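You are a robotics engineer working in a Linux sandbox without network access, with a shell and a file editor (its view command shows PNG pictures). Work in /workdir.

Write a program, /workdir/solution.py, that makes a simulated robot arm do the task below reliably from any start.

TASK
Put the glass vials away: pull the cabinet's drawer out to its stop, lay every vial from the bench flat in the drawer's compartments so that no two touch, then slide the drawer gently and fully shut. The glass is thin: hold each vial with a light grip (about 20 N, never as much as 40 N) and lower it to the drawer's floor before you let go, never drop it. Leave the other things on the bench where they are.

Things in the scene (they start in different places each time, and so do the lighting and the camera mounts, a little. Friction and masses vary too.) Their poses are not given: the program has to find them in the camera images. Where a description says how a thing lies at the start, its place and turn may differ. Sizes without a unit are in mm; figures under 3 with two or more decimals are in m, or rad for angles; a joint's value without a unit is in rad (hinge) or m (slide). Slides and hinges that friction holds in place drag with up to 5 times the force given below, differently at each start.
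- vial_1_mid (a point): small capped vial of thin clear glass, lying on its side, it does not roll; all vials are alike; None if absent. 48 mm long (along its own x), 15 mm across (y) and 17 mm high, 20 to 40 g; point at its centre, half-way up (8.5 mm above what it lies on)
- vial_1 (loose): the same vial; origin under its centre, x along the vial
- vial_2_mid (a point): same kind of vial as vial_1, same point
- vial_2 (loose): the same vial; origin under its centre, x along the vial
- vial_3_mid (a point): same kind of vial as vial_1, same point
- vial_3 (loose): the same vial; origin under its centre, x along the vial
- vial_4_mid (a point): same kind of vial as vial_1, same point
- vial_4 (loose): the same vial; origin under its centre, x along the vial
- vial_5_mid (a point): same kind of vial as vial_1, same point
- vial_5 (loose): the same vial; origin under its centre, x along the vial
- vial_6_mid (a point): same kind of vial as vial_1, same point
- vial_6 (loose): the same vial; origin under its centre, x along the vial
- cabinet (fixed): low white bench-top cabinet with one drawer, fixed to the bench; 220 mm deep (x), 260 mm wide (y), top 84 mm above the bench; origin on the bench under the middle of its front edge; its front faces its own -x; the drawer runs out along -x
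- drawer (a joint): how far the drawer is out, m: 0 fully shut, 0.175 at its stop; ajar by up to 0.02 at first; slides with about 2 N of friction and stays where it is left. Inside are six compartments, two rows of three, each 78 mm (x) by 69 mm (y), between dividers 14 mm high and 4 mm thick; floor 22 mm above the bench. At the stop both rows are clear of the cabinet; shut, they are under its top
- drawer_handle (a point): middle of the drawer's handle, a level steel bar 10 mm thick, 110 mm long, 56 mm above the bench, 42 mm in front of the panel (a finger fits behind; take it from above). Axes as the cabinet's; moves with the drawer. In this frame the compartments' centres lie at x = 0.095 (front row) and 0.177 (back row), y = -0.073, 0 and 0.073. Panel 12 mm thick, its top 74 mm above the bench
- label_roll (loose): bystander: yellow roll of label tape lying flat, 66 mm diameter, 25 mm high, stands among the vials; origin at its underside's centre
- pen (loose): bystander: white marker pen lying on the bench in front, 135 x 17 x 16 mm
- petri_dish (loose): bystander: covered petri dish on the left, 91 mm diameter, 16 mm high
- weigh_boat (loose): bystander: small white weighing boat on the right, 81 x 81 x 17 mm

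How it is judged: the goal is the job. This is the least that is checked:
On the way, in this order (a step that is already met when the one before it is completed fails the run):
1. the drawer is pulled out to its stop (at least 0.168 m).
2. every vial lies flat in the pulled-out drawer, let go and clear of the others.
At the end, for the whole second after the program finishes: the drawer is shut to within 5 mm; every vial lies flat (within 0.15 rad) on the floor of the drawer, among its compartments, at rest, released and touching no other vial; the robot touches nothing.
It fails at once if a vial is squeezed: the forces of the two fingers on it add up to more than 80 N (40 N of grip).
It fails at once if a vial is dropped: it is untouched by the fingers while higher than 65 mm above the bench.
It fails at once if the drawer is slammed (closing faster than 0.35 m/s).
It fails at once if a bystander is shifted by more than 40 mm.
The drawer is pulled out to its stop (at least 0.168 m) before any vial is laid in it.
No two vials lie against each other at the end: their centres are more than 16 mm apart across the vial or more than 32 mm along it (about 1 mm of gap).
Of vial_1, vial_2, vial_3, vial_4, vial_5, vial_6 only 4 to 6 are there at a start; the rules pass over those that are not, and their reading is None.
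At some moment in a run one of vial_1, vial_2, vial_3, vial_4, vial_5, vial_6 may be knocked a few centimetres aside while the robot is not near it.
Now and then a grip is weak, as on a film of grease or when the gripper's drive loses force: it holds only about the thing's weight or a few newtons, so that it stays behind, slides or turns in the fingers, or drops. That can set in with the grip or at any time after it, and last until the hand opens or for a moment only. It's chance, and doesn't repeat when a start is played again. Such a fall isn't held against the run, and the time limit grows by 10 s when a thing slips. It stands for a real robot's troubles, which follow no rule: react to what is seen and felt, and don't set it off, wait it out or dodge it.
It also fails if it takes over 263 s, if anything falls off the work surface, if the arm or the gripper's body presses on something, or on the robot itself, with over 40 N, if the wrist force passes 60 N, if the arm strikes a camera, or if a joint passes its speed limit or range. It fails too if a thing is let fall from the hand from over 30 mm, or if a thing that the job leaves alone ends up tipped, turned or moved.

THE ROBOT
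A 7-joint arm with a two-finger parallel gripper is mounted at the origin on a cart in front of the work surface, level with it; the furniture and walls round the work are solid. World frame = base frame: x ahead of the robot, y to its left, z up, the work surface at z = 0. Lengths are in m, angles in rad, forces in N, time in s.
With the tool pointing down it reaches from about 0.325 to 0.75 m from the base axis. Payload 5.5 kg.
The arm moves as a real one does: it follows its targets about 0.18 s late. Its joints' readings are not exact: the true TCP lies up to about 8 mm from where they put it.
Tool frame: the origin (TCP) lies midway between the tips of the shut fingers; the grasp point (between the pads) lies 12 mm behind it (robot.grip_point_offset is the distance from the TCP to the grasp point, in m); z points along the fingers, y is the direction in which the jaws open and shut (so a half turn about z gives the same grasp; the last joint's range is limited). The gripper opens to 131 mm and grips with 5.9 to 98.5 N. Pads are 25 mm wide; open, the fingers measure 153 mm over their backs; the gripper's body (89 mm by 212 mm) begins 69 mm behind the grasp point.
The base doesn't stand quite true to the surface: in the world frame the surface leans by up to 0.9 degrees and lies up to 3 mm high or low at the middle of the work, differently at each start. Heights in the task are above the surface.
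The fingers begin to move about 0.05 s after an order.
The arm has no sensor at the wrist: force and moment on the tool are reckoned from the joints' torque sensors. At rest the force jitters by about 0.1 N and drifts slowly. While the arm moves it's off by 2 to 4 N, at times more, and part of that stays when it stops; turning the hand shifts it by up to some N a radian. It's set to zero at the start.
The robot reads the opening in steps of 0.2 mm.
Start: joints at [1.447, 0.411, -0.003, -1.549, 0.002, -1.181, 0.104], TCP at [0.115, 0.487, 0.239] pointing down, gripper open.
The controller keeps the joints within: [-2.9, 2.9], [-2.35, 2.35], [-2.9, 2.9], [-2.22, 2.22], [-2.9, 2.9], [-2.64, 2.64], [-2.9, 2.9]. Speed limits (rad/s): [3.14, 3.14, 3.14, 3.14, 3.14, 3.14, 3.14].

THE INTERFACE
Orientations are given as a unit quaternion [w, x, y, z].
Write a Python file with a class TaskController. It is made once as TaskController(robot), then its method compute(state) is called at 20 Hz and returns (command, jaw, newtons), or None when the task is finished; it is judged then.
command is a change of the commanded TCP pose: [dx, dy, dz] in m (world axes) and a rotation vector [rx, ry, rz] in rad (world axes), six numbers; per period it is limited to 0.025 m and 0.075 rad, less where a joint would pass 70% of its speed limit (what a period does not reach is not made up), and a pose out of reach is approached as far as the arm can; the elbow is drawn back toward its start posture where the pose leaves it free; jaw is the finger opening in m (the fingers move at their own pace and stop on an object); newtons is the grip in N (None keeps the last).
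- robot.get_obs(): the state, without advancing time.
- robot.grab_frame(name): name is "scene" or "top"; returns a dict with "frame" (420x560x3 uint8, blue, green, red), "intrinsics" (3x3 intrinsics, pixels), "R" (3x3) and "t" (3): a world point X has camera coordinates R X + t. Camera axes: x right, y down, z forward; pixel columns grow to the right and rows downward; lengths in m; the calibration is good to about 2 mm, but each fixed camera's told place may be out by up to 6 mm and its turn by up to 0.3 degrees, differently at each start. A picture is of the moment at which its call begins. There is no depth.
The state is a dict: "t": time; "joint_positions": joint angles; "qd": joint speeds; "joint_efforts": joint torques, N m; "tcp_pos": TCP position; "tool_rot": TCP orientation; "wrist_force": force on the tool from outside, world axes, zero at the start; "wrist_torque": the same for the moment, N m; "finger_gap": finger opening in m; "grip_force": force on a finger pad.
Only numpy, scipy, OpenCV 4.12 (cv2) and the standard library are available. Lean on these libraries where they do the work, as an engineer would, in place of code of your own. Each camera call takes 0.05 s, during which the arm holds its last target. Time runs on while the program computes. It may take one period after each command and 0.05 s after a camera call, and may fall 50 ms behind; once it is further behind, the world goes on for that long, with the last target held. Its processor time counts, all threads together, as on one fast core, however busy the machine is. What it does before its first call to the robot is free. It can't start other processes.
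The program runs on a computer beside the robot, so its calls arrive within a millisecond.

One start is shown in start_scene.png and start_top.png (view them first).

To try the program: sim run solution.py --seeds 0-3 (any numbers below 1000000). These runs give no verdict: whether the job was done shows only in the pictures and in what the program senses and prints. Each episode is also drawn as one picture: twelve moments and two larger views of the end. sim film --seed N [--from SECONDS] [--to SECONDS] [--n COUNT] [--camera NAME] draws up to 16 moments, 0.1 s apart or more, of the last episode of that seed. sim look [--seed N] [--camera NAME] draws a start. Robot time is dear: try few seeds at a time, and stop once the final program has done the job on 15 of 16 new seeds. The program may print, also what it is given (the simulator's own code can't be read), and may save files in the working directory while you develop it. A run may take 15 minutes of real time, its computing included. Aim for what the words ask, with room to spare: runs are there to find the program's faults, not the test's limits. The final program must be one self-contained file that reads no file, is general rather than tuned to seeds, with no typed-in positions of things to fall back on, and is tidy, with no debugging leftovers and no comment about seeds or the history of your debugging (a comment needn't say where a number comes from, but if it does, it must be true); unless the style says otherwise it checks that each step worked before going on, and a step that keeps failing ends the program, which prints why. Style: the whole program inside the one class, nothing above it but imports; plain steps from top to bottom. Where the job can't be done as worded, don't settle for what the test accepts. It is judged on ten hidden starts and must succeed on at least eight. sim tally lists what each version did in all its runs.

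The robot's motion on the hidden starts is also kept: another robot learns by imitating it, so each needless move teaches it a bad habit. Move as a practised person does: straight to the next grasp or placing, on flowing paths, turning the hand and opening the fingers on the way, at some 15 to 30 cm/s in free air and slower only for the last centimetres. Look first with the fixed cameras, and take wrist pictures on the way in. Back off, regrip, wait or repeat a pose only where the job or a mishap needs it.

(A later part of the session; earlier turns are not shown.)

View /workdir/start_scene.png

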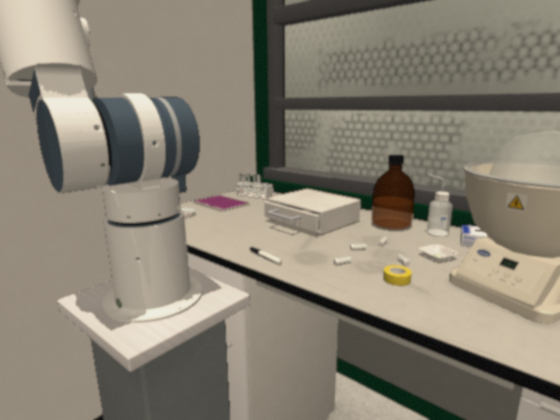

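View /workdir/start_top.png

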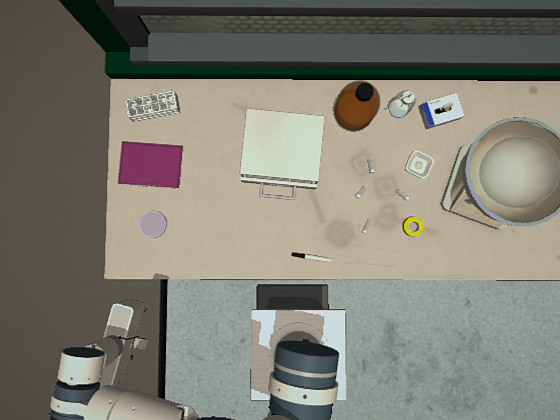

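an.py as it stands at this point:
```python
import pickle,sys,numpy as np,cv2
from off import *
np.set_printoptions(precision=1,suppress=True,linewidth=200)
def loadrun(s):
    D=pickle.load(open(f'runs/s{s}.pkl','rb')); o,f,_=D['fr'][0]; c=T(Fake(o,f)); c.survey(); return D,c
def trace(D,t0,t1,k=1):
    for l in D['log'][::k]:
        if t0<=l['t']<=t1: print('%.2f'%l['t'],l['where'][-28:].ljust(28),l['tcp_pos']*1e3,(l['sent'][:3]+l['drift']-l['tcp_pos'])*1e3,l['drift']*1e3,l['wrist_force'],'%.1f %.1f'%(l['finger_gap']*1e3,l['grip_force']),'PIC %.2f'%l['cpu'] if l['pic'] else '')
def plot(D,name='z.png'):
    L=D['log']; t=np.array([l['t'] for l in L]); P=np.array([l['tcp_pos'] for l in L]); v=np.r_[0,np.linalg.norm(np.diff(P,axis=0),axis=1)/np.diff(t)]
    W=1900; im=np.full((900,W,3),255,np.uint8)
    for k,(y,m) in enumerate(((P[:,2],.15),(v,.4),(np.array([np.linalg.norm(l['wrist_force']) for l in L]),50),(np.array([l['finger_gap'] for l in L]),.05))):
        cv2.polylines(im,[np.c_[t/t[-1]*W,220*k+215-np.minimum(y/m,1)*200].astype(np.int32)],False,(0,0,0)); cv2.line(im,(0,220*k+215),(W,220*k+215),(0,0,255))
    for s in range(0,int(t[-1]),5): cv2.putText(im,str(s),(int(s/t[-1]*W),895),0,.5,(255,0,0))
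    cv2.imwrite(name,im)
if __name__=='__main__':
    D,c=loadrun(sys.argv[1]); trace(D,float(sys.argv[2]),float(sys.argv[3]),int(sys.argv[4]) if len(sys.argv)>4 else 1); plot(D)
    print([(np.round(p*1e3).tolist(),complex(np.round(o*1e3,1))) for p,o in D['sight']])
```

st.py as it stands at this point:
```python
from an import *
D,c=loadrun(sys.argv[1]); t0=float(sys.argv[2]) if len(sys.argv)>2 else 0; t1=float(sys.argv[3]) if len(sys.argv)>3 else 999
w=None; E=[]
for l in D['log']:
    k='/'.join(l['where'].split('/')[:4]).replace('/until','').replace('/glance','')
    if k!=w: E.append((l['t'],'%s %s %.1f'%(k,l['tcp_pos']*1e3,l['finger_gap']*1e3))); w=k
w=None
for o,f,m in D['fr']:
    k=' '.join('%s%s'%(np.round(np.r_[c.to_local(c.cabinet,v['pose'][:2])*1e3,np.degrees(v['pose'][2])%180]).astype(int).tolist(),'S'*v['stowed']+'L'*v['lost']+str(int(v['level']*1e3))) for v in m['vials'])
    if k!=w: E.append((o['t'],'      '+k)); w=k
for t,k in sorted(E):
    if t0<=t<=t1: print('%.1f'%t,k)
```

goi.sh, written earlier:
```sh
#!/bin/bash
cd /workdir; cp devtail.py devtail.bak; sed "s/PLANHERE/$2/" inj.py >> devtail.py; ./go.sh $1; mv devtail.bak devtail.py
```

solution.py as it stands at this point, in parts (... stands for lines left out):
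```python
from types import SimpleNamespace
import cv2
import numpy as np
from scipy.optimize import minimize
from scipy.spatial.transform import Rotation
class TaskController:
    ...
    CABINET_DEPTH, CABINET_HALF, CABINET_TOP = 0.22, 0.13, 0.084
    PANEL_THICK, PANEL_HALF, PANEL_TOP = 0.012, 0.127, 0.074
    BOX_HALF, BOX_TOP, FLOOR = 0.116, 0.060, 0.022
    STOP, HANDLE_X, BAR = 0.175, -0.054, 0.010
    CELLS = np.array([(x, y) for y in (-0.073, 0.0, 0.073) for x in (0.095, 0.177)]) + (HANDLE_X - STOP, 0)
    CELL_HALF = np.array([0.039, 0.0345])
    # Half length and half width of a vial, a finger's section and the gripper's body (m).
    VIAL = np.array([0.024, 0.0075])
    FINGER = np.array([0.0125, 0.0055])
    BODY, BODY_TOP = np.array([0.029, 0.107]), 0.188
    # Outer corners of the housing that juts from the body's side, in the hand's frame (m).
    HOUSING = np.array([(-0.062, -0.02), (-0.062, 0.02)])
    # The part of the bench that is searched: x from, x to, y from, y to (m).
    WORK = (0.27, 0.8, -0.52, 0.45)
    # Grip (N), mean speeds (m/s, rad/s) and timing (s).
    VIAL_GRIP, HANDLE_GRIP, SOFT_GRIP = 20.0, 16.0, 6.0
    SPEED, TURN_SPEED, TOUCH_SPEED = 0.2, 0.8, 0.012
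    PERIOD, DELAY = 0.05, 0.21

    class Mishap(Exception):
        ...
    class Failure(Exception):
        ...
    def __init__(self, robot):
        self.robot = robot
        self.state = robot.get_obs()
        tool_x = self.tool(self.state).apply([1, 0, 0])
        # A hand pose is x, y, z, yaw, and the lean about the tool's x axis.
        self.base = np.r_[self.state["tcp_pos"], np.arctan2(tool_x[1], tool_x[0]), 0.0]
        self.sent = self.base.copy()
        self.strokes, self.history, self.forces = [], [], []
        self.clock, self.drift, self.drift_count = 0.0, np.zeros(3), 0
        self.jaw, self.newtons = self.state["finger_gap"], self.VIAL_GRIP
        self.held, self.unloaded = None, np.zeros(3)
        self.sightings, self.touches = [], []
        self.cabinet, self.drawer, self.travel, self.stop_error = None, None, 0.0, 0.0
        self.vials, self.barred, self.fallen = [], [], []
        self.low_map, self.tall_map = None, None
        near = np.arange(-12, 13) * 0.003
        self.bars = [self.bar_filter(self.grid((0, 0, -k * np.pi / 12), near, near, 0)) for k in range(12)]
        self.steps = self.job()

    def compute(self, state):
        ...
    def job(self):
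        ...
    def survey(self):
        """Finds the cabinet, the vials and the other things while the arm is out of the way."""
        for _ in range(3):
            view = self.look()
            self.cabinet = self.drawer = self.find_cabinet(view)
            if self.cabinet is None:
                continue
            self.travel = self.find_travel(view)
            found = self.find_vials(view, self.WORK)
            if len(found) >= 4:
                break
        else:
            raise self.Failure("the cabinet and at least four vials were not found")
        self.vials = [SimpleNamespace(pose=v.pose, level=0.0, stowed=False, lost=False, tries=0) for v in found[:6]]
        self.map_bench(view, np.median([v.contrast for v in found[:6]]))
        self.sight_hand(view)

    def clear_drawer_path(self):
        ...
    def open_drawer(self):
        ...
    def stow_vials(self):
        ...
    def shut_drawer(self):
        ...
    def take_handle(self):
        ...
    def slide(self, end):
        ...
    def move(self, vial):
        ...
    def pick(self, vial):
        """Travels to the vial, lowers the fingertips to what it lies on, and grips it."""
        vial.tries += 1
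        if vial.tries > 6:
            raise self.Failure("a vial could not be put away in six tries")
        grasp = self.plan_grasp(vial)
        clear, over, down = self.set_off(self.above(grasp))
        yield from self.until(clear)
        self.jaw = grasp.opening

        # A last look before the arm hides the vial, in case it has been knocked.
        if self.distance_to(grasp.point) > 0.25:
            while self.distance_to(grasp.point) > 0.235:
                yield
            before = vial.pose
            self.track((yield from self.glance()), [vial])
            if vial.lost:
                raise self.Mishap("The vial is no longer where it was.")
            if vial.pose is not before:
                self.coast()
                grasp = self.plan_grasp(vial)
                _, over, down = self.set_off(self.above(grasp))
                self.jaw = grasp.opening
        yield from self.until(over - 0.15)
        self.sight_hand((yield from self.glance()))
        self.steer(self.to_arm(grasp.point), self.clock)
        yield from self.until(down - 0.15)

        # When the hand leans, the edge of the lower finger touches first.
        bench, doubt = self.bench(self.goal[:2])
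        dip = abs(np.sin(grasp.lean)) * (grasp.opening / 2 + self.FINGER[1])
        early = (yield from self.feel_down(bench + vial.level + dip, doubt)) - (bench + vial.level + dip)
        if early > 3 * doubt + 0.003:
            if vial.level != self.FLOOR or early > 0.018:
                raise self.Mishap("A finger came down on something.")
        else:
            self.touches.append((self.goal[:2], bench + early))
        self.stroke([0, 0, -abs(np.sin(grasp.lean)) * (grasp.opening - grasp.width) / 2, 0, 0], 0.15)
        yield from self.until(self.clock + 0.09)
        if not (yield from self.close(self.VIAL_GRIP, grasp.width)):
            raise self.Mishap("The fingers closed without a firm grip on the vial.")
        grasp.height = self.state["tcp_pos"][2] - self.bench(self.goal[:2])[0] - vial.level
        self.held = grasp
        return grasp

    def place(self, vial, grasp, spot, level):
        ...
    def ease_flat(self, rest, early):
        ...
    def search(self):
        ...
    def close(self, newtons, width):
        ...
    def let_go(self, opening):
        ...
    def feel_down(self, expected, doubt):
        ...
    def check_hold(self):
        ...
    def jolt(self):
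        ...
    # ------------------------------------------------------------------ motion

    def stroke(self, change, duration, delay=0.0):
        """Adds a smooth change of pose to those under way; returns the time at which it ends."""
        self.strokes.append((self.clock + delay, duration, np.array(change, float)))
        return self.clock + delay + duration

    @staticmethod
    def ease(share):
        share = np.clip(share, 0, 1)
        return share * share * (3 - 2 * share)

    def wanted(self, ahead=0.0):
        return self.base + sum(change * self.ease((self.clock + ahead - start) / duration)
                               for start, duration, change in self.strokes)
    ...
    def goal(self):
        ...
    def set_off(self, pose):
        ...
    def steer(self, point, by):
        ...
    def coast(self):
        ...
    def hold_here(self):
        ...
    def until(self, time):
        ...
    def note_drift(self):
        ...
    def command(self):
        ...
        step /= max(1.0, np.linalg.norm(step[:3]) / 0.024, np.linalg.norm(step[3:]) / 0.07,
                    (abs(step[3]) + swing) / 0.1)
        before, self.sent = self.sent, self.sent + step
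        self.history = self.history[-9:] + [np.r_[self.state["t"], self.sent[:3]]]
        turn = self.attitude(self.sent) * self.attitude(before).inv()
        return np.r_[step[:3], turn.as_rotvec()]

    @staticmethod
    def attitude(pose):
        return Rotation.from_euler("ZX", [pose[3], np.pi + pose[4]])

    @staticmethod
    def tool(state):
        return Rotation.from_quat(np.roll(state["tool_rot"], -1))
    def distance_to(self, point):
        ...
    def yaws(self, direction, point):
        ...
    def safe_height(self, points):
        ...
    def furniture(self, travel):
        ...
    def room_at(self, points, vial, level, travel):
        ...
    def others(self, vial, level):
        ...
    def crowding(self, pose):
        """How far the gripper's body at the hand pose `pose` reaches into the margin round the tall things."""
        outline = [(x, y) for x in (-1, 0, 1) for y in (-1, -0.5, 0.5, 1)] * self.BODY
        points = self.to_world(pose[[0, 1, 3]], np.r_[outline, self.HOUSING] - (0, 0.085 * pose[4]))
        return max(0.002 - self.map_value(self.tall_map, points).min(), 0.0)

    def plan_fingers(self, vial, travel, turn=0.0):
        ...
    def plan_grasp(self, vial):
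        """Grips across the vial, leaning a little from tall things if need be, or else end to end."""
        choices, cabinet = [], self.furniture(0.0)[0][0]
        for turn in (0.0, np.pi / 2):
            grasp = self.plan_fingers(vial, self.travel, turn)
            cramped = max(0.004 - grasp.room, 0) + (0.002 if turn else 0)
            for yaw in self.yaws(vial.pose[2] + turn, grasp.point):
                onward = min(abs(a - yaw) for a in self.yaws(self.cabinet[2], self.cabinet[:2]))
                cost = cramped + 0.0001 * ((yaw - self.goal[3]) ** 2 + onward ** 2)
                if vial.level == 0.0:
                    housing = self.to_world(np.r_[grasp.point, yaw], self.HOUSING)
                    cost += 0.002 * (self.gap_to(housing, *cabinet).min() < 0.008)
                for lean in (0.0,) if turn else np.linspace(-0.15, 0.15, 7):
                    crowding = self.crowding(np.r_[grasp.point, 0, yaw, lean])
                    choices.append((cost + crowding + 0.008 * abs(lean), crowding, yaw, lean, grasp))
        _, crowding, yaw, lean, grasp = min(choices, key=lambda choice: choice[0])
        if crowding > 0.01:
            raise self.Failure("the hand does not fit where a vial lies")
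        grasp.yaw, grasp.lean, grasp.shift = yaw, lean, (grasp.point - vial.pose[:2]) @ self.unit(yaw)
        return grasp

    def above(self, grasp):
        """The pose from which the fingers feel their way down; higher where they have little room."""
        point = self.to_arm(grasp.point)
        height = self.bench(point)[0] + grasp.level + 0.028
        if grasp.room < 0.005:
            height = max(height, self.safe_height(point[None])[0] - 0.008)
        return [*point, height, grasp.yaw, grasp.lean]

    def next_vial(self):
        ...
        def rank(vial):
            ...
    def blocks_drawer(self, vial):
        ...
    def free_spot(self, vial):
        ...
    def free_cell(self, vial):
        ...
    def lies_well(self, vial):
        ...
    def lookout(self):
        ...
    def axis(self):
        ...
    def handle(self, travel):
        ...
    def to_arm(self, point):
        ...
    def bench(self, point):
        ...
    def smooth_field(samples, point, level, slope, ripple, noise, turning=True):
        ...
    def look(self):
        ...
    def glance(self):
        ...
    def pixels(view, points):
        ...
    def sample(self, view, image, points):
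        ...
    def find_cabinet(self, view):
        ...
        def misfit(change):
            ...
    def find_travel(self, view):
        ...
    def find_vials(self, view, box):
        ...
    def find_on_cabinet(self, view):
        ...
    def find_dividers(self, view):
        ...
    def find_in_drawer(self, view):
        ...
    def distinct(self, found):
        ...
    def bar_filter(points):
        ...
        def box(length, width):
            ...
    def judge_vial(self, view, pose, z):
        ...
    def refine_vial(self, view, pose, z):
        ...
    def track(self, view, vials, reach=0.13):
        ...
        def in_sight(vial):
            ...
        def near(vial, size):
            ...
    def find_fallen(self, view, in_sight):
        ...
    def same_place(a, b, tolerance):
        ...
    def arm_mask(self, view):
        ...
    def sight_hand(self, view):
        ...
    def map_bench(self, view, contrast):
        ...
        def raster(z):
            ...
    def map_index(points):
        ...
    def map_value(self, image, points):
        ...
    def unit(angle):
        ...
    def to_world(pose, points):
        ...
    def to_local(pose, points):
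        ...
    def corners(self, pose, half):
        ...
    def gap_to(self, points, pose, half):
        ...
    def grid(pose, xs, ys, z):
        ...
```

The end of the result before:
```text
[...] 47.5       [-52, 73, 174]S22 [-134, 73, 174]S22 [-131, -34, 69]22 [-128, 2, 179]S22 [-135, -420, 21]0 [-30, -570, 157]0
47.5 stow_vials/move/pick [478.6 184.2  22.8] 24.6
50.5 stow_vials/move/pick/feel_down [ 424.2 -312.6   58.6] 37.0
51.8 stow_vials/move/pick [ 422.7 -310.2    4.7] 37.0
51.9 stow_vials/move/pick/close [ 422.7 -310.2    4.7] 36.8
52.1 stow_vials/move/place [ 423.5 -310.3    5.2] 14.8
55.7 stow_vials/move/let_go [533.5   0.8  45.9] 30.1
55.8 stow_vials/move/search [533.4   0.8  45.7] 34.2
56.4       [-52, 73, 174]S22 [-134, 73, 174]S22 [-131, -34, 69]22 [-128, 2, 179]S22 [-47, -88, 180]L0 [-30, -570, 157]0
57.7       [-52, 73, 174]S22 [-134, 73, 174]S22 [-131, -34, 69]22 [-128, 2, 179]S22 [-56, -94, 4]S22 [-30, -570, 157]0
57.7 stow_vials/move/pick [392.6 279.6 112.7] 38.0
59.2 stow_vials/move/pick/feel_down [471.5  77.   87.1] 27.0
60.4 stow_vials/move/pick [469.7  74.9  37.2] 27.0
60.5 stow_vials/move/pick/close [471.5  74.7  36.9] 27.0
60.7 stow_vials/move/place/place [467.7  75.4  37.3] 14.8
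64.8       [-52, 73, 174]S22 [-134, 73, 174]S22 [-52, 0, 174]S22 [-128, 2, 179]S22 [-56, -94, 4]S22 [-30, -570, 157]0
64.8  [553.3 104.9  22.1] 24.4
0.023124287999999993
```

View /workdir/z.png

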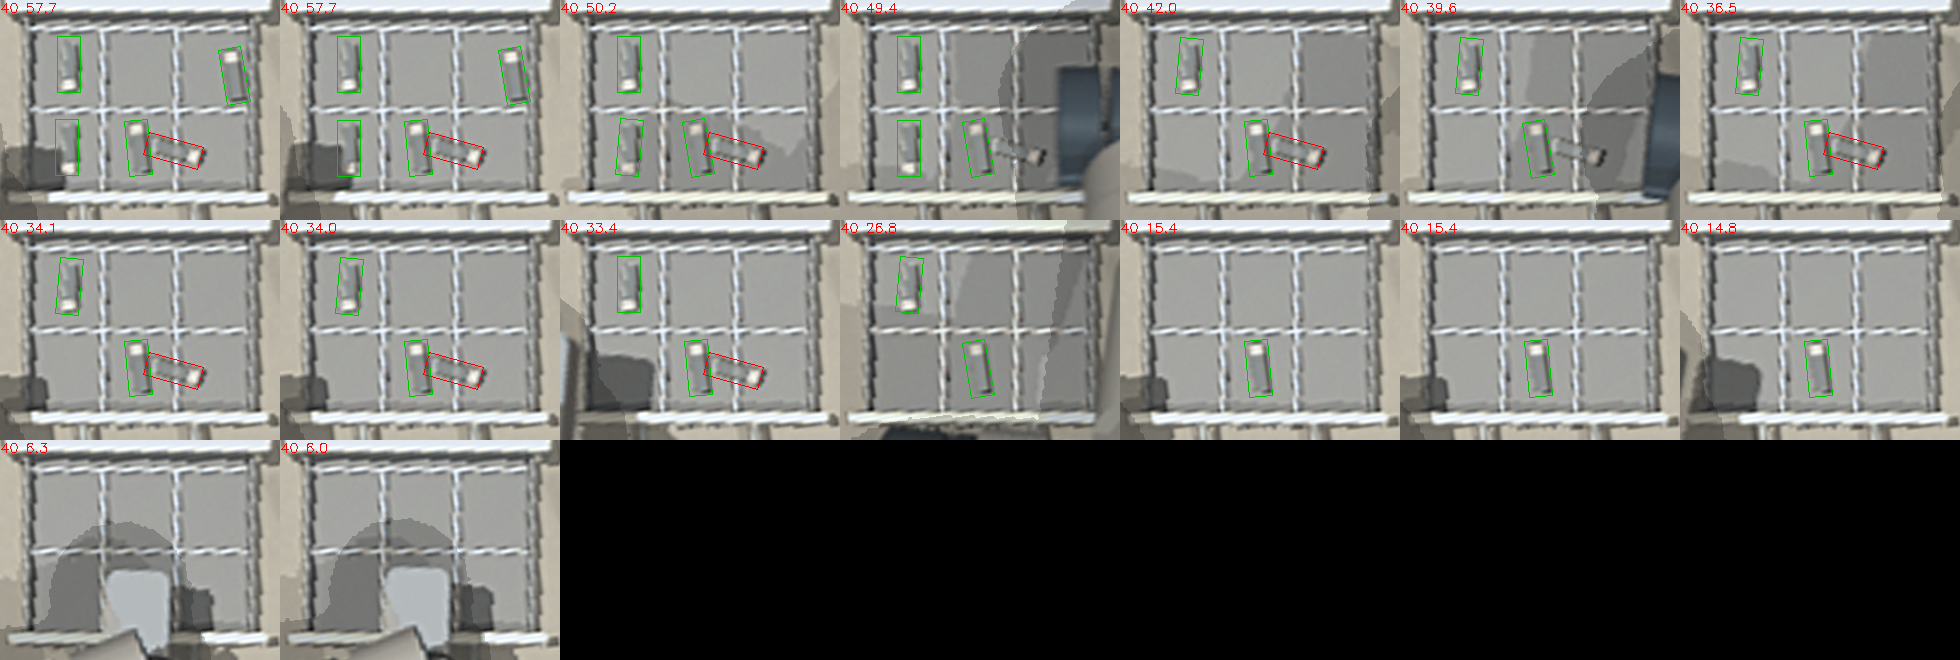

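```bash
cd /workdir && export OMP_NUM_THREADS=1; python3 - <<'P'
from an import *
from types import SimpleNamespace as NS
D,c=loadrun(40); c.travel=.175
o,f,m=D['fr'][-1]; c.robot=Fake(o,f); v=c.look(); vial=NS(**m['vials'][-1]); c.vials=[vial]; print(vial.pose)
g=c.grid((0,0,0),np.arange(.8,.25,-.0007),np.arange(-.2,-.8,-.0007),.01); im=c.sample(v,f['frame'],g)
T_=c.map_value(c.tall_map,g[...,:2]); im[np.abs(T_)<.0025]=(0,0,255)
for turn in (0,np.pi/2):
  gr=c.plan_fingers(vial,.175,turn)
  for yaw in c.yaws(vial.pose[2]+turn,gr.point):
    print(turn,yaw,gr.room,[round(c.crowding(np.r_[gr.point,0,yaw,l])*1e3,1) for l in np.linspace(-.3,.3,7)])
    P=c.corners(np.r_[gr.point,yaw],c.BODY); cv2.polylines(im,[(np.c_[-.2-P[:,1],.8-P[:,0]]/.0007).astype(np.int32)],True,(0,200,0))
sc=cv2.imread('pics/film_59_40.png')[675:,600:]; sc=cv2.resize(sc,None,fx=im.shape[0]/sc.shape[0],fy=im.shape[0]/sc.shape[0])
cv2.imwrite('z.png',np.hstack([im,sc[:im.shape[0]]]))
P
```

View /workdir/z.png

```text
[ 0.5 -0.5  2.7]
0 -0.4035987755982986 0.002 [np.float32(29.2), np.float32(28.0), np.float32(31.2), np.float32(30.0), np.float32(29.2), np.float32(30.8), np.float32(28.4)]
1.5707963267948966 1.1671975511965975 0.007193800527602434 [np.float32(22.4), np.float32(24.0), np.float32(25.2), np.float32(27.6), np.float32(36.4), np.float32(45.2), np.float32(52.7)]
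1.5707963267948966 -1.9743951023931956 0.007193800527602434 [np.float32(24.0), np.float32(26.0), np.float32(26.0), np.float32(23.6), np.float32(25.2), np.float32(24.0), np.float32(22.4)]
```

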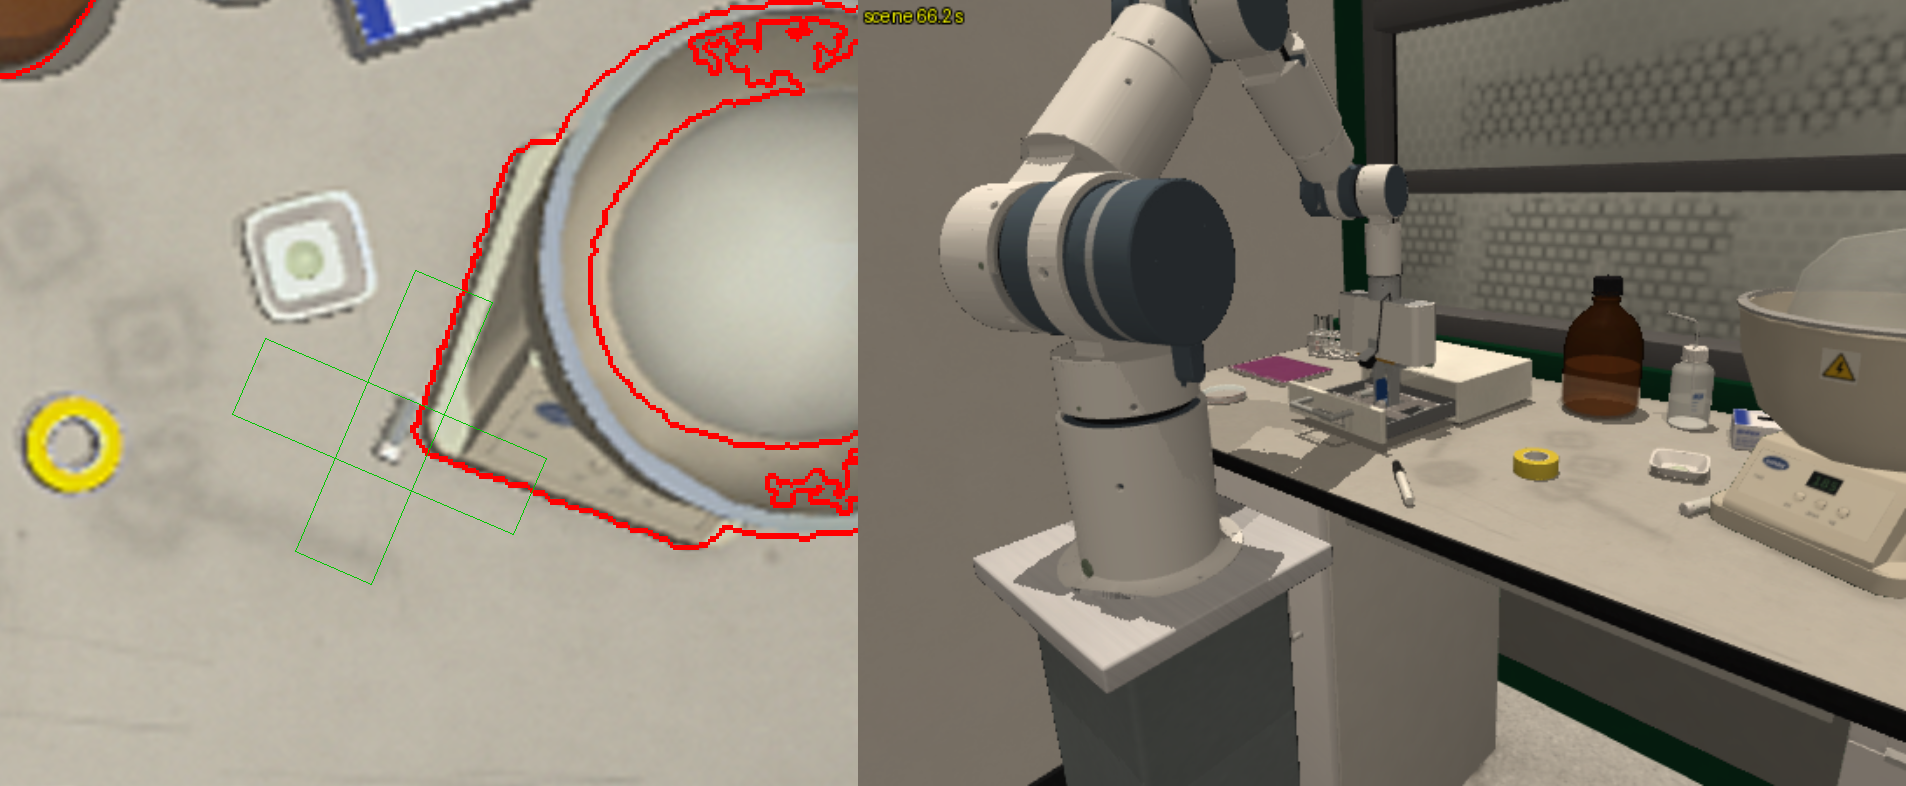

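```bash
cd /workdir && export OMP_NUM_THREADS=1; python3 - <<'P'
s=open('solution.py').read()
def rep(a,b,n=1):
    global s
    assert s.count(a)==n,(a,s.count(a))
    s=s.replace(a,b)
rep('''        _, crowding, yaw, lean, grasp = min(choices, key=lambda choice: choice[0])
        if crowding > 0.01:
            raise self.Failure("the hand does not fit where a vial lies")
        grasp.yaw, grasp.lean, grasp.shift = yaw, lean, (grasp.point - vial.pose[:2]) @ self.unit(yaw)
''','''        _, crowding, yaw, lean, grasp = min(choices, key=lambda choice: choice[0])
        if crowding > 0.04:
            raise self.Failure("the hand does not fit where a vial lies")
        grasp.yaw, grasp.lean, grasp.crowding = yaw, lean, crowding
        grasp.shift = (grasp.point - vial.pose[:2]) @ self.unit(yaw)
''')
rep('''higher where they have little room."""
        point = self.to_arm(grasp.point)
        height = self.bench(point)[0] + grasp.level + 0.028
''','''higher where the hand has little room."""
        point = self.to_arm(grasp.point)
        height = self.bench(point)[0] + grasp.level + 0.028 + grasp.crowding
''')
rep('''        early = (yield from self.feel_down(bench + vial.level + dip, doubt)) - (bench + vial.level + dip)
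''','''        expected = bench + vial.level + dip
        early = (yield from self.feel_down(expected, doubt + grasp.crowding)) - expected
''')
open('solution.py','w').write(s)
P
./goi.sh 40 '{2:(0.03,-0.06,0.5,0.084)}'; python3 st.py 40 | grep -v '^[0-9.]* stow_vials/move/p'
```

```text
seed 40: stopped at 51.79 s: the arm or the gripper's body pressed on something with over 40 N (gripper body/arm wrist3 on heating_mantle_c10) (51.79 s, 0.19 s of it while the program computed)
  peaks (forces smoothed over 0.04 s; joint_speed as a share of its limit): {'wrist_N': 43.87, 'joint_speed': 0.45}
  printed:
    20.99 INJECTED (0.03, -0.06, 0.5, 0.084)
seed 40 drawn, picture: /workdir/pics/film_60_40.png
1 run
0.0       [93, -262, 40]0 [-169, -296, 110]0 [11, -275, 115]0 [-118, -218, 38]0 [-135, -420, 21]0 [-61, -520, 147]0
0.0  [113.7 486.9 238.2] 131.2
0.3 open_drawer/take_handle [113.7 486.9 238.3] 131.2
3.7 open_drawer/take_handle/close [532.6  99.   37.4] 36.1
4.0 open_drawer/slide [533.1  98.9  36.5] 9.8
6.0 open_drawer/let_go [373.5 114.7  38.2] 9.8
12.9 stow_vials/move/let_go [507.8 105.2  43.4] 30.1
13.0 stow_vials/move/search [507.9 105.2  43.5] 34.2
13.6       [93, -262, 40]0 [-169, -296, 110]0 [11, -275, 115]0 [-83, 13, 5]L0 [-135, -420, 21]0 [-61, -520, 147]0
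15.4       [93, -262, 40]0 [-169, -296, 110]0 [11, -275, 115]0 [-128, 2, 179]S22 [-135, -420, 21]0 [-61, -520, 147]0
24.6       [-52, 73, 174]S22 [-169, -296, 110]0 [11, -275, 115]0 [-128, 2, 179]S22 [-135, -420, 21]0 [-30, -570, 157]0
32.0 stow_vials/move/let_go [465.5  73.2  42.7] 30.1
32.1 stow_vials/move/search [465.6  73.2  42.8] 34.2
32.7       [-52, 73, 174]S22 [-169, -296, 110]0 [-122, -23, 68]L0 [-128, 2, 179]S22 [-135, -420, 21]0 [-30, -570, 157]0
34.0       [-52, 73, 174]S22 [-169, -296, 110]0 [-131, -34, 69]22 [-128, 2, 179]S22 [-135, -420, 21]0 [-30, -570, 157]0
38.8 stow_vials/move/let_go [ 401.8 -183.1   31.7] 3.6
39.0 stow_vials/move/search [ 409.1 -177.7   72.1] 23.2
39.6       [-52, 73, 174]S22 [-159, -285, 23]L0 [-131, -34, 69]22 [-128, 2, 179]S22 [-135, -420, 21]0 [-30, -570, 157]0
40.2       [-52, 73, 174]S22 [-173, -296, 108]0 [-131, -34, 69]22 [-128, 2, 179]S22 [-135, -420, 21]0 [-30, -570, 157]0
47.5       [-52, 73, 174]S22 [-134, 73, 174]S22 [-131, -34, 69]22 [-128, 2, 179]S22 [-135, -420, 21]0 [-30, -570, 157]0
55.7 stow_vials/move/let_go [533.5   0.8  45.9] 30.1
55.8 stow_vials/move/search [533.4   0.8  45.7] 34.2
56.4       [-52, 73, 174]S22 [-134, 73, 174]S22 [-131, -34, 69]22 [-128, 2, 179]S22 [-47, -88, 180]L0 [-30, -570, 157]0
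57.7       [-52, 73, 174]S22 [-134, 73, 174]S22 [-131, -34, 69]22 [-128, 2, 179]S22 [-56, -94, 4]S22 [-30, -570, 157]0
64.8       [-52, 73, 174]S22 [-134, 73, 174]S22 [-52, 0, 174]S22 [-128, 2, 179]S22 [-56, -94, 4]S22 [-30, -570, 157]0
64.8  [553.3 104.9  22.1] 24.4
```

```bash
cd /workdir && sim film --seed 40 --from 49.5 --to 51.8 --n 6 --camera top; sim film --seed 40 --from 49.5 --to 51.8 --n 6 --camera scene; ls -t pics | head -3
```

```text
picture: /workdir/pics/part_2_40.png
picture: /workdir/pics/part_3_40.png
part_3_40.png
part_2_40.png
film_60_40.png
```

View /workdir/pics/part_2_40.png

View /workdir/pics/film_60_40.png

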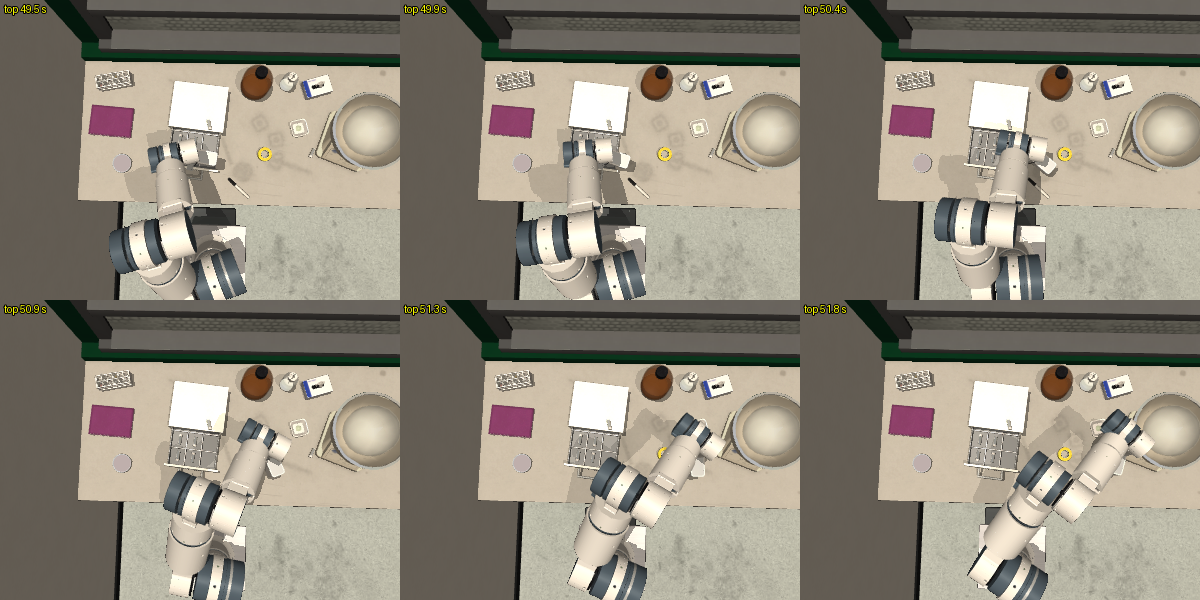

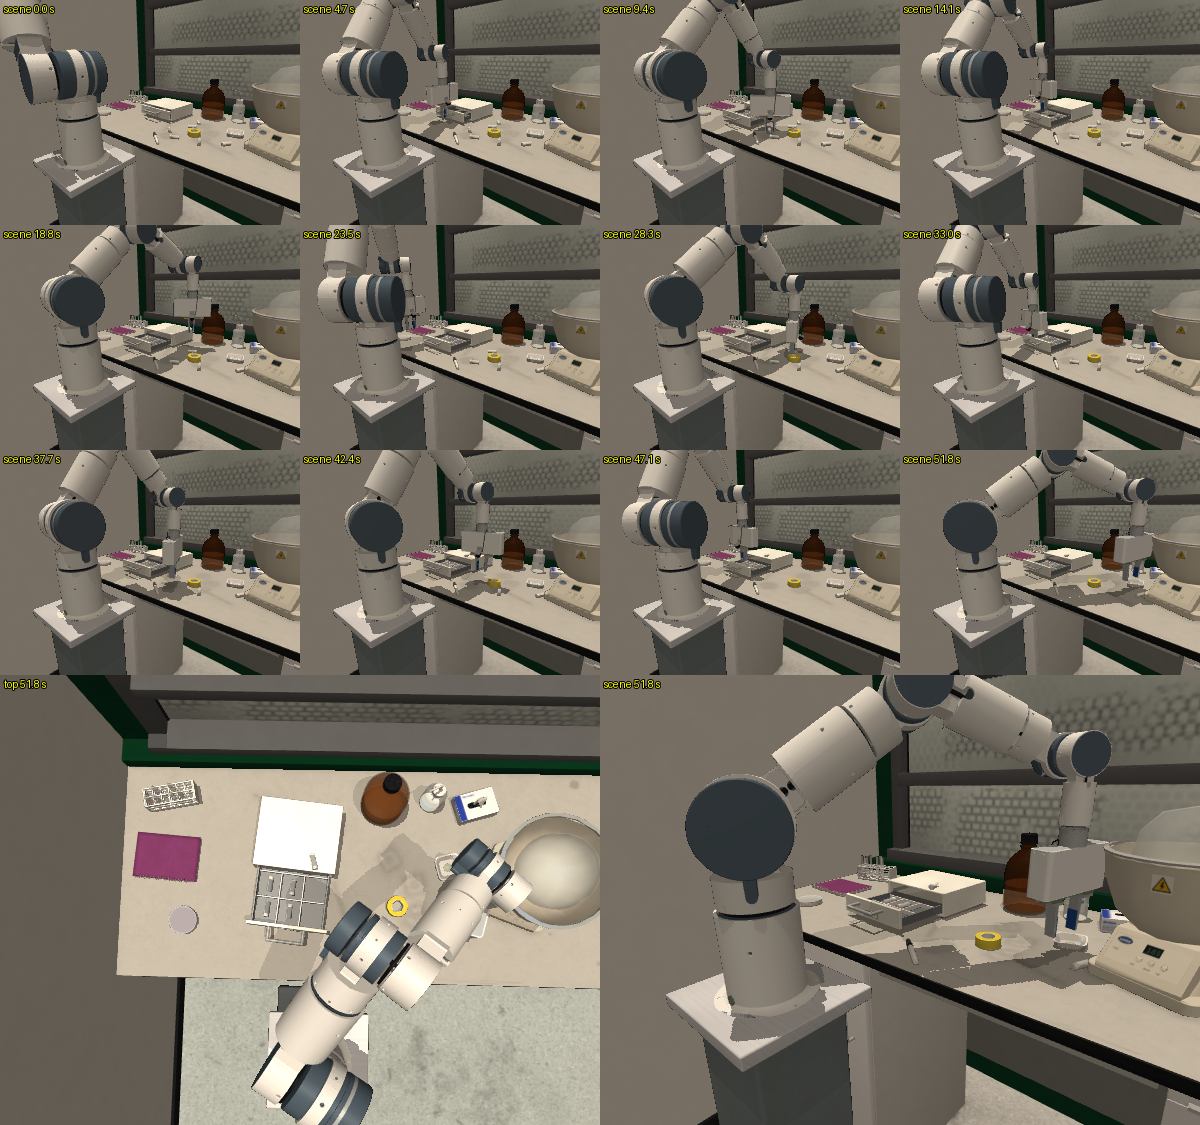

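```bash
cd /workdir && export OMP_NUM_THREADS=1; cat off.py | head -30; python3 - <<'P'
import pickle,numpy as np,cv2
D=pickle.load(open('data/s40.pkl','rb')); print(type(D), D.keys() if hasattr(D,'keys') else len(D))
P
```

```text
import pickle,numpy as np,cv2,time,sys
from solution import TaskController as T
from lib import load
class Fake:
    def __init__(s,o,f): s.o,s.f=o,f
    def get_obs(s): return s.o
    def grab_frame(s,n): return s.f
def make(s):
    d=load(s); c=T(Fake(d.get('obs',load(2)['obs']),d['top'])); c.survey(); return c
if __name__=='__main__':
  ims=[];S=[]
  for s in range(42):
    t=time.process_time(); c=make(s); t=time.process_time()-t
    S+=[o for _,o in c.sightings] if s>1 else []
    G=[c.plan_grasp(v) for v in c.vials]
    print(s,len(c.vials),'%.4f %.2fs'%(c.travel,t),[np.round(o*1e3,1) for _,o in c.sightings],[int(c.blocks_drawer(v)) for v in c.vials],'room',[int(c.plan_fingers(v,.175).room*1e3) for v in c.vials],'lean',[round(float(g.lean),2) for g in G if abs(g.lean)>.01],'END'*sum(g.turn>0 for g in G))
    g=c.grid((0,0,0),np.arange(.2,.95,.002),np.arange(-.8,.5,.002),.012); im=c.sample(c.look(),c.robot.f['frame'],g)
    for m,col in((c.low_map,(255,0,0)),(c.tall_map,(0,0,255))): cv2.drawContours(im,cv2.findContours((m<0).astype(np.uint8),0,1)[0],-1,col,1)
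    for v,gr in zip(c.vials,G):
        for sd in(1,-1):
            P=c.to_world(np.r_[gr.point,gr.yaw],[(x,sd*(gr.opening/2+y)) for x,y in((-.0125,0),(.0125,0),(.0125,.011),(-.0125,.011))]); cv2.polylines(im,[np.rint((P-(.2,-.8))/.002)[:,::-1].astype(np.int32)],True,(0,140,0))
    im=im[30:330,80:480][::-1,::-1].copy(); cv2.putText(im,'%d'%s,(0,290),0,.6,(0,0,255)); ims.append(im)
  print(np.mean(S),np.std(np.real(S)),np.std(np.imag(S)))
  ims+=[ims[0]*0]*8
  for k in(0,1): cv2.imwrite('z%d.png'%k,np.vstack([np.hstack(ims[k*25+i*5:k*25+i*5+5]) for i in range(5)]))
<class 'dict'> dict_keys(['obs', 'top', 'scene', 'top2'])
```

```bash
cd /workdir && export OMP_NUM_THREADS=1; cat > mant.py <<'P'
from off import *
np.set_printoptions(precision=3,suppress=True,linewidth=200)
def proj(f,P):
    q=(P@f['R'].T+f['t'])@f['intrinsics'].T; return q[:,:2]/q[:,2:]
if __name__=='__main__':
  ims=[]
  for s in (40,6,10):
    d=load(s); print([-d[k]['R'].T@d[k]['t'] for k in('top','scene')])
    a=cv2.resize(d['top']['frame'][60:300,380:560],None,fx=2.5,fy=2.5); b=cv2.resize(d['scene']['frame'][100:340,380:560],None,fx=2.5,fy=2.5); ims.append(np.hstack([a,b]))
  cv2.imwrite('z.png',np.hstack(ims[:2]))
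P
python3 mant.py
```

View /workdir/z.png

```text
[array([0.379, 0.045, 1.682]), array([-0.373, -0.711,  0.445])]
[array([0.391, 0.034, 1.717]), array([-0.376, -0.693,  0.46 ])]
[array([0.395, 0.043, 1.719]), array([-0.407, -0.701,  0.43 ])]
```

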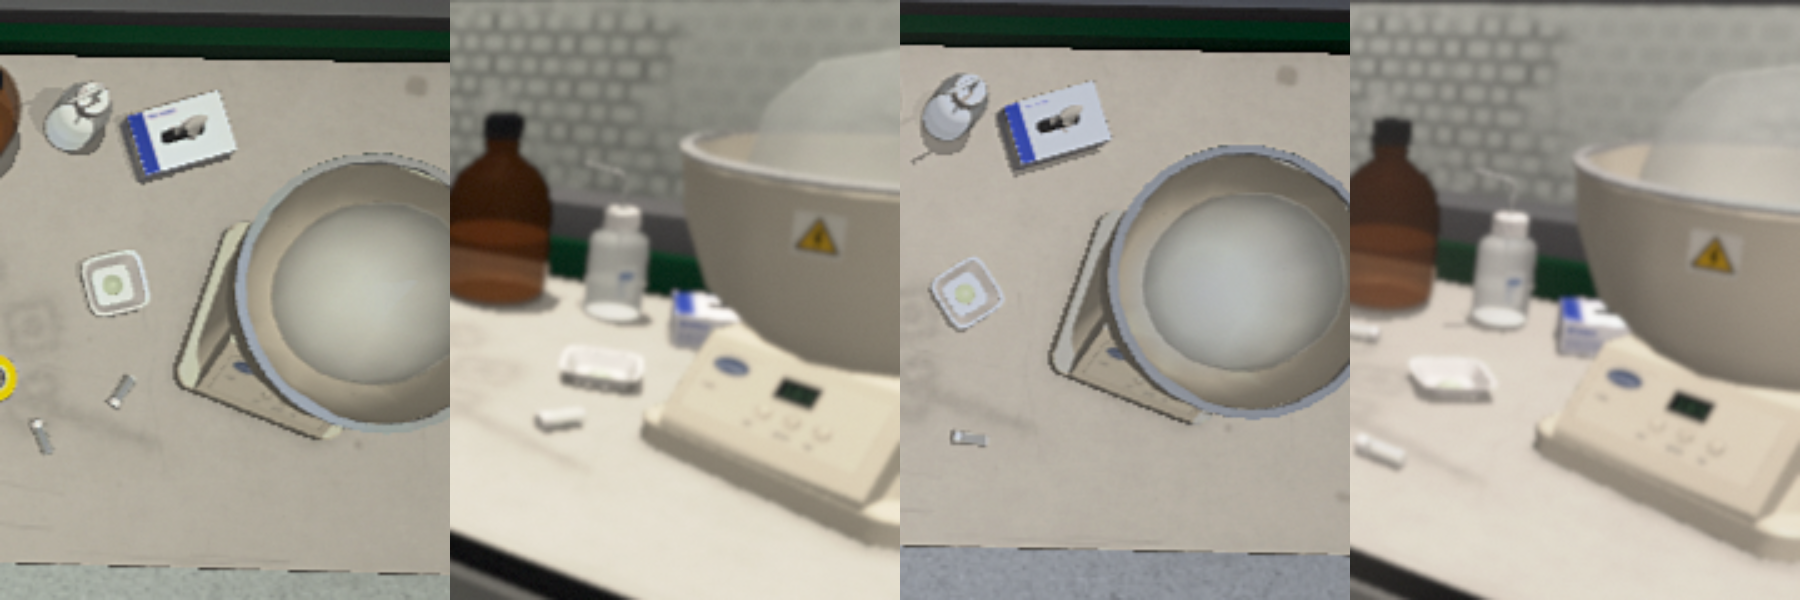

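```bash
cd /workdir && export OMP_NUM_THREADS=1; cat > m2.py <<'P'
from mant import *
from scipy.optimize import least_squares
d=load(40)
def back(f,px,z):
    r=np.linalg.solve(f['intrinsics'],np.c_[px,np.ones(len(px))].T).T@f['R']; o=-f['R'].T@f['t']; return o+r*((z-o[2])/r[:,2:])
top=np.array([(235,290),(370,154),(380,431),(275,193),(272,388)])/2.5+(380,60)
sc=np.array([(680,148),(700,165),(800,180),(890,186),(720,130)])-(450,0); sc=sc/2.5+(380,100)
a=np.linspace(0,6.283,1000)
for z in np.arange(.2,.32,.01):
    P=back(d['top'],top,z)[:,:2]; x=least_squares(lambda x:np.linalg.norm(P-x[:2],axis=1)-x[2],[.6,-.7,.15]).x
    q=proj(d['scene'],np.c_[x[0]+x[2]*np.cos(a),x[1]+x[2]*np.sin(a),a*0+z]); print('%.2f'%z,x,np.linalg.norm(q[:,None]-sc,axis=2).min(0))
V=[]
for s in range(42):
    c=make(s); V+=[(s,*v.pose) for v in c.vials]
np.save('V.npy',V); V=np.array(V); print(V[np.argsort(V[:,2])][:25])
P
python3 m2.py
```

```text
0.20 [ 0.588 -0.673  0.166] [35.537 25.965 12.975 11.04  36.868]
0.21 [ 0.587 -0.668  0.165] [31.221 21.629  8.95   7.113 32.606]
0.22 [ 0.585 -0.663  0.164] [26.887 17.269  4.915  3.164 28.33 ]
0.23 [ 0.584 -0.659  0.163] [22.537 12.886  0.871  0.814 24.042]
0.24 [ 0.582 -0.654  0.162] [18.176  8.48   3.191  4.816 19.743]
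0.25 [ 0.581 -0.649  0.161] [13.81   4.05   7.258  8.836 15.436]
0.26 [ 0.579 -0.644  0.16 ] [ 9.457  0.407 11.338 12.883 11.12 ]
0.27 [ 0.578 -0.639  0.159] [ 5.168  4.109  9.185 11.803  6.798]
0.28 [ 0.577 -0.634  0.158] [1.222 0.445 3.998 6.099 2.475]
0.29 [ 0.575 -0.63   0.156] [1.047 3.646 1.277 0.353 1.857]
0.30 [ 0.574 -0.625  0.155] [4.31  7.989 6.628 5.47  6.188]
0.31 [ 0.572 -0.62   0.154] [ 8.242 12.523 12.044 11.329  2.907]
[[35.     0.402 -0.43   2.154]
 [40.     0.474 -0.427  2.558]
 [13.     0.382 -0.423  0.644]
 [23.     0.546 -0.41   1.803]
 [ 7.     0.399 -0.407  0.322]
 [10.     0.36  -0.406  2.356]
 [30.     0.57  -0.397  2.356]
 [ 4.     0.55  -0.394  1.541]
 [ 5.     0.525 -0.391  0.524]
 [ 6.     0.402 -0.385  1.429]
 [ 8.     0.409 -0.383  2.528]
 [20.     0.518 -0.376  2.85 ]
 [ 1.     0.446 -0.374  1.219]
 [29.     0.47  -0.366  2.296]
 [19.     0.498 -0.366  0.03 ]
 [16.     0.422 -0.365  0.464]
 [11.     0.561 -0.362  2.94 ]
 [ 3.     0.588 -0.361  2.82 ]
 [14.     0.472 -0.36   0.202]
 [23.     0.324 -0.359  1.601]
 [41.     0.534 -0.359  1.893]
 [ 0.     0.475 -0.356  2.004]
 [38.     0.558 -0.355  1.339]
 [ 3.     0.504 -0.355  2.034]
 [25.     0.578 -0.352  0.172]]
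```

```bash
cd /workdir && export OMP_NUM_THREADS=1; python3 - <<'P'
s=open('solution.py').read()
def rep(b,a,n=1):
    global s
    assert s.count(a)==n,(a,s.count(a))
    s=s.replace(a,b)
rep('''        _, crowding, yaw, lean, grasp = min(choices, key=lambda choice: choice[0])
        if crowding > 0.01:
            raise self.Failure("the hand does not fit where a vial lies")
        grasp.yaw, grasp.lean, grasp.shift = yaw, lean, (grasp.point - vial.pose[:2]) @ self.unit(yaw)
''','''        _, crowding, yaw, lean, grasp = min(choices, key=lambda choice: choice[0])
        if crowding > 0.04:
            raise self.Failure("the hand does not fit where a vial lies")
        grasp.yaw, grasp.lean, grasp.crowding = yaw, lean, crowding
        grasp.shift = (grasp.point - vial.pose[:2]) @ self.unit(yaw)
''')
rep('''higher where they have little room."""
        point = self.to_arm(grasp.point)
        height = self.bench(point)[0] + grasp.level + 0.028
''','''higher where the hand has little room."""
        point = self.to_arm(grasp.point)
        height = self.bench(point)[0] + grasp.level + 0.028 + grasp.crowding
''')
rep('''        expected = bench + vial.level + dip
        early = (yield from self.feel_down(expected, doubt)) - expected
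''','''        expected = bench + vial.level + dip
        early = (yield from self.feel_down(expected, doubt + grasp.crowding)) - expected
''')
R=rep
def rep(a,b): R(b,a)
rep('''    # The part of the bench that is searched''','''    # Radius of the wrist; radius and height of the rim of the heating mantle's overhanging bowl (m).
    WRIST, RIM, RIM_TOP = 0.045, 0.157, 0.285
    # The part of the bench that is searched''')
rep("self.low_map, self.tall_map = None, None","self.low_map, self.tall_map, self.bowl = None, None, None")
rep('''        self.sight_hand(view)

    def clear''','''        self.bowl = self.find_bowl(view)
        self.sight_hand(view)

    def clear''')
rep('''        return max(0.002 - self.map_value(self.tall_map, points).min(), 0.0)
''','''        room = self.map_value(self.tall_map, points).min()
        if self.bowl is not None:
            rim = self.to_local(pose[[0, 1, 3]], self.bowl) + (0, 0.17 * pose[4])
            gap = min(self.gap_to(rim, np.zeros(3), self.BODY), np.linalg.norm(rim) - self.WRIST,
                      np.linalg.norm(rim - self.HOUSING, axis=1).min())
            room = min(room, gap - self.RIM - 0.005)
        return max(0.002 - room, 0.0)
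''')
rep('''    @staticmethod
    def map_index(''','''    def find_bowl(self, view):
        """The centre of the heating mantle's rim, a pale blue ring; None if there is none."""
        points = self.grid((0, 0, 0), np.arange(0.2, 0.95, 0.004), np.arange(-0.9, 0.7, 0.004), self.RIM_TOP)
        image = cv2.morphologyEx(self.sample(view, view.tint, points), cv2.MORPH_TOPHAT, np.ones((7, 7)))
        ring = cv2.circle(np.zeros((81, 81), np.float32), (40, 40), round(self.RIM / 0.004) - 1, 1, 2)
        _, score, _, (j, i) = cv2.minMaxLoc(cv2.filter2D(np.minimum(image, 0.05), -1, ring / ring.sum()))
        self.SC=score
        return points[i, j, :2] if score > 0.02 else None

    @staticmethod
    def map_index(''')
open('solution.py','w').write(s)
P
cat > m3.py <<'P'
from mant import *
for s in range(42):
    c=make(s); G=[]
    for v in c.vials:
        b=c.bowl; g=c.plan_grasp(v); c.bowl=None; g0=c.plan_grasp(v); old=c.crowding(np.r_[g0.point,0,g0.yaw,g0.lean]); c.bowl=b; new=c.crowding(np.r_[g0.point,0,g0.yaw,g0.lean])
        if new>old: G.append('%s old %.0f -> lean %.2f turn %.1f crowd %.0f'%(v.pose,new*1e3,g.lean,g.turn,1e3*c.crowding(np.r_[g.point,0,g.yaw,g.lean])))
    print(s,c.bowl,'%.3f'%c.SC,G)
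P
python3 m3.py
```

```text
0 [ 0.584 -0.632] 0.033 []
1 [ 0.58 -0.62] 0.037 []
2 [ 0.584 -0.628] 0.036 []
3 [ 0.58  -0.636] 0.034 []
4 [ 0.576 -0.628] 0.039 []
5 [ 0.576 -0.628] 0.041 ['[ 0.525 -0.391  0.524] old 16 -> lean 0.00 turn 1.6 crowd 0']
6 [ 0.588 -0.636] 0.038 []
7 [ 0.584 -0.628] 0.041 []
8 [ 0.58  -0.632] 0.039 []
9 [ 0.592 -0.628] 0.036 []
10 [ 0.584 -0.624] 0.040 []
11 [ 0.572 -0.628] 0.034 ['[ 0.561 -0.362  2.94 ] old 9 -> lean -0.10 turn 0.0 crowd 0']
12 [ 0.58  -0.624] 0.038 []
13 [ 0.588 -0.628] 0.034 []
14 [ 0.584 -0.624] 0.033 []
15 [ 0.58  -0.624] 0.037 []
16 [ 0.58  -0.636] 0.036 []
17 [ 0.576 -0.628] 0.037 []
18 [ 0.58 -0.62] 0.035 []
19 [ 0.584 -0.62 ] 0.041 ['[ 0.498 -0.366  0.03 ] old 6 -> lean -0.05 turn 0.0 crowd 0']
20 [ 0.58  -0.636] 0.031 ['[ 0.518 -0.376  2.85 ] old 1 -> lean -0.05 turn 0.0 crowd 0']
21 [ 0.592 -0.624] 0.038 []
22 [ 0.58  -0.632] 0.038 []
23 [ 0.58  -0.636] 0.036 []
24 [ 0.576 -0.62 ] 0.036 []
25 [ 0.584 -0.628] 0.038 []
26 [ 0.576 -0.624] 0.037 []
27 [ 0.584 -0.636] 0.042 []
28 [ 0.584 -0.624] 0.038 []
29 [ 0.584 -0.624] 0.036 []
30 [ 0.576 -0.632] 0.034 ['[ 0.57  -0.397  2.356] old 6 -> lean -0.15 turn 0.0 crowd 2']
31 [ 0.584 -0.628] 0.041 []
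32 [ 0.58 -0.62] 0.038 []
33 [ 0.584 -0.628] 0.034 []
34 [ 0.58  -0.636] 0.039 []
35 [ 0.58  -0.628] 0.038 []
36 [ 0.58  -0.632] 0.037 []
37 [ 0.588 -0.624] 0.035 []
38 [ 0.584 -0.624] 0.034 []
39 [ 0.58  -0.636] 0.036 []
40 [ 0.576 -0.632] 0.033 []
41 [ 0.58  -0.628] 0.030 []
```

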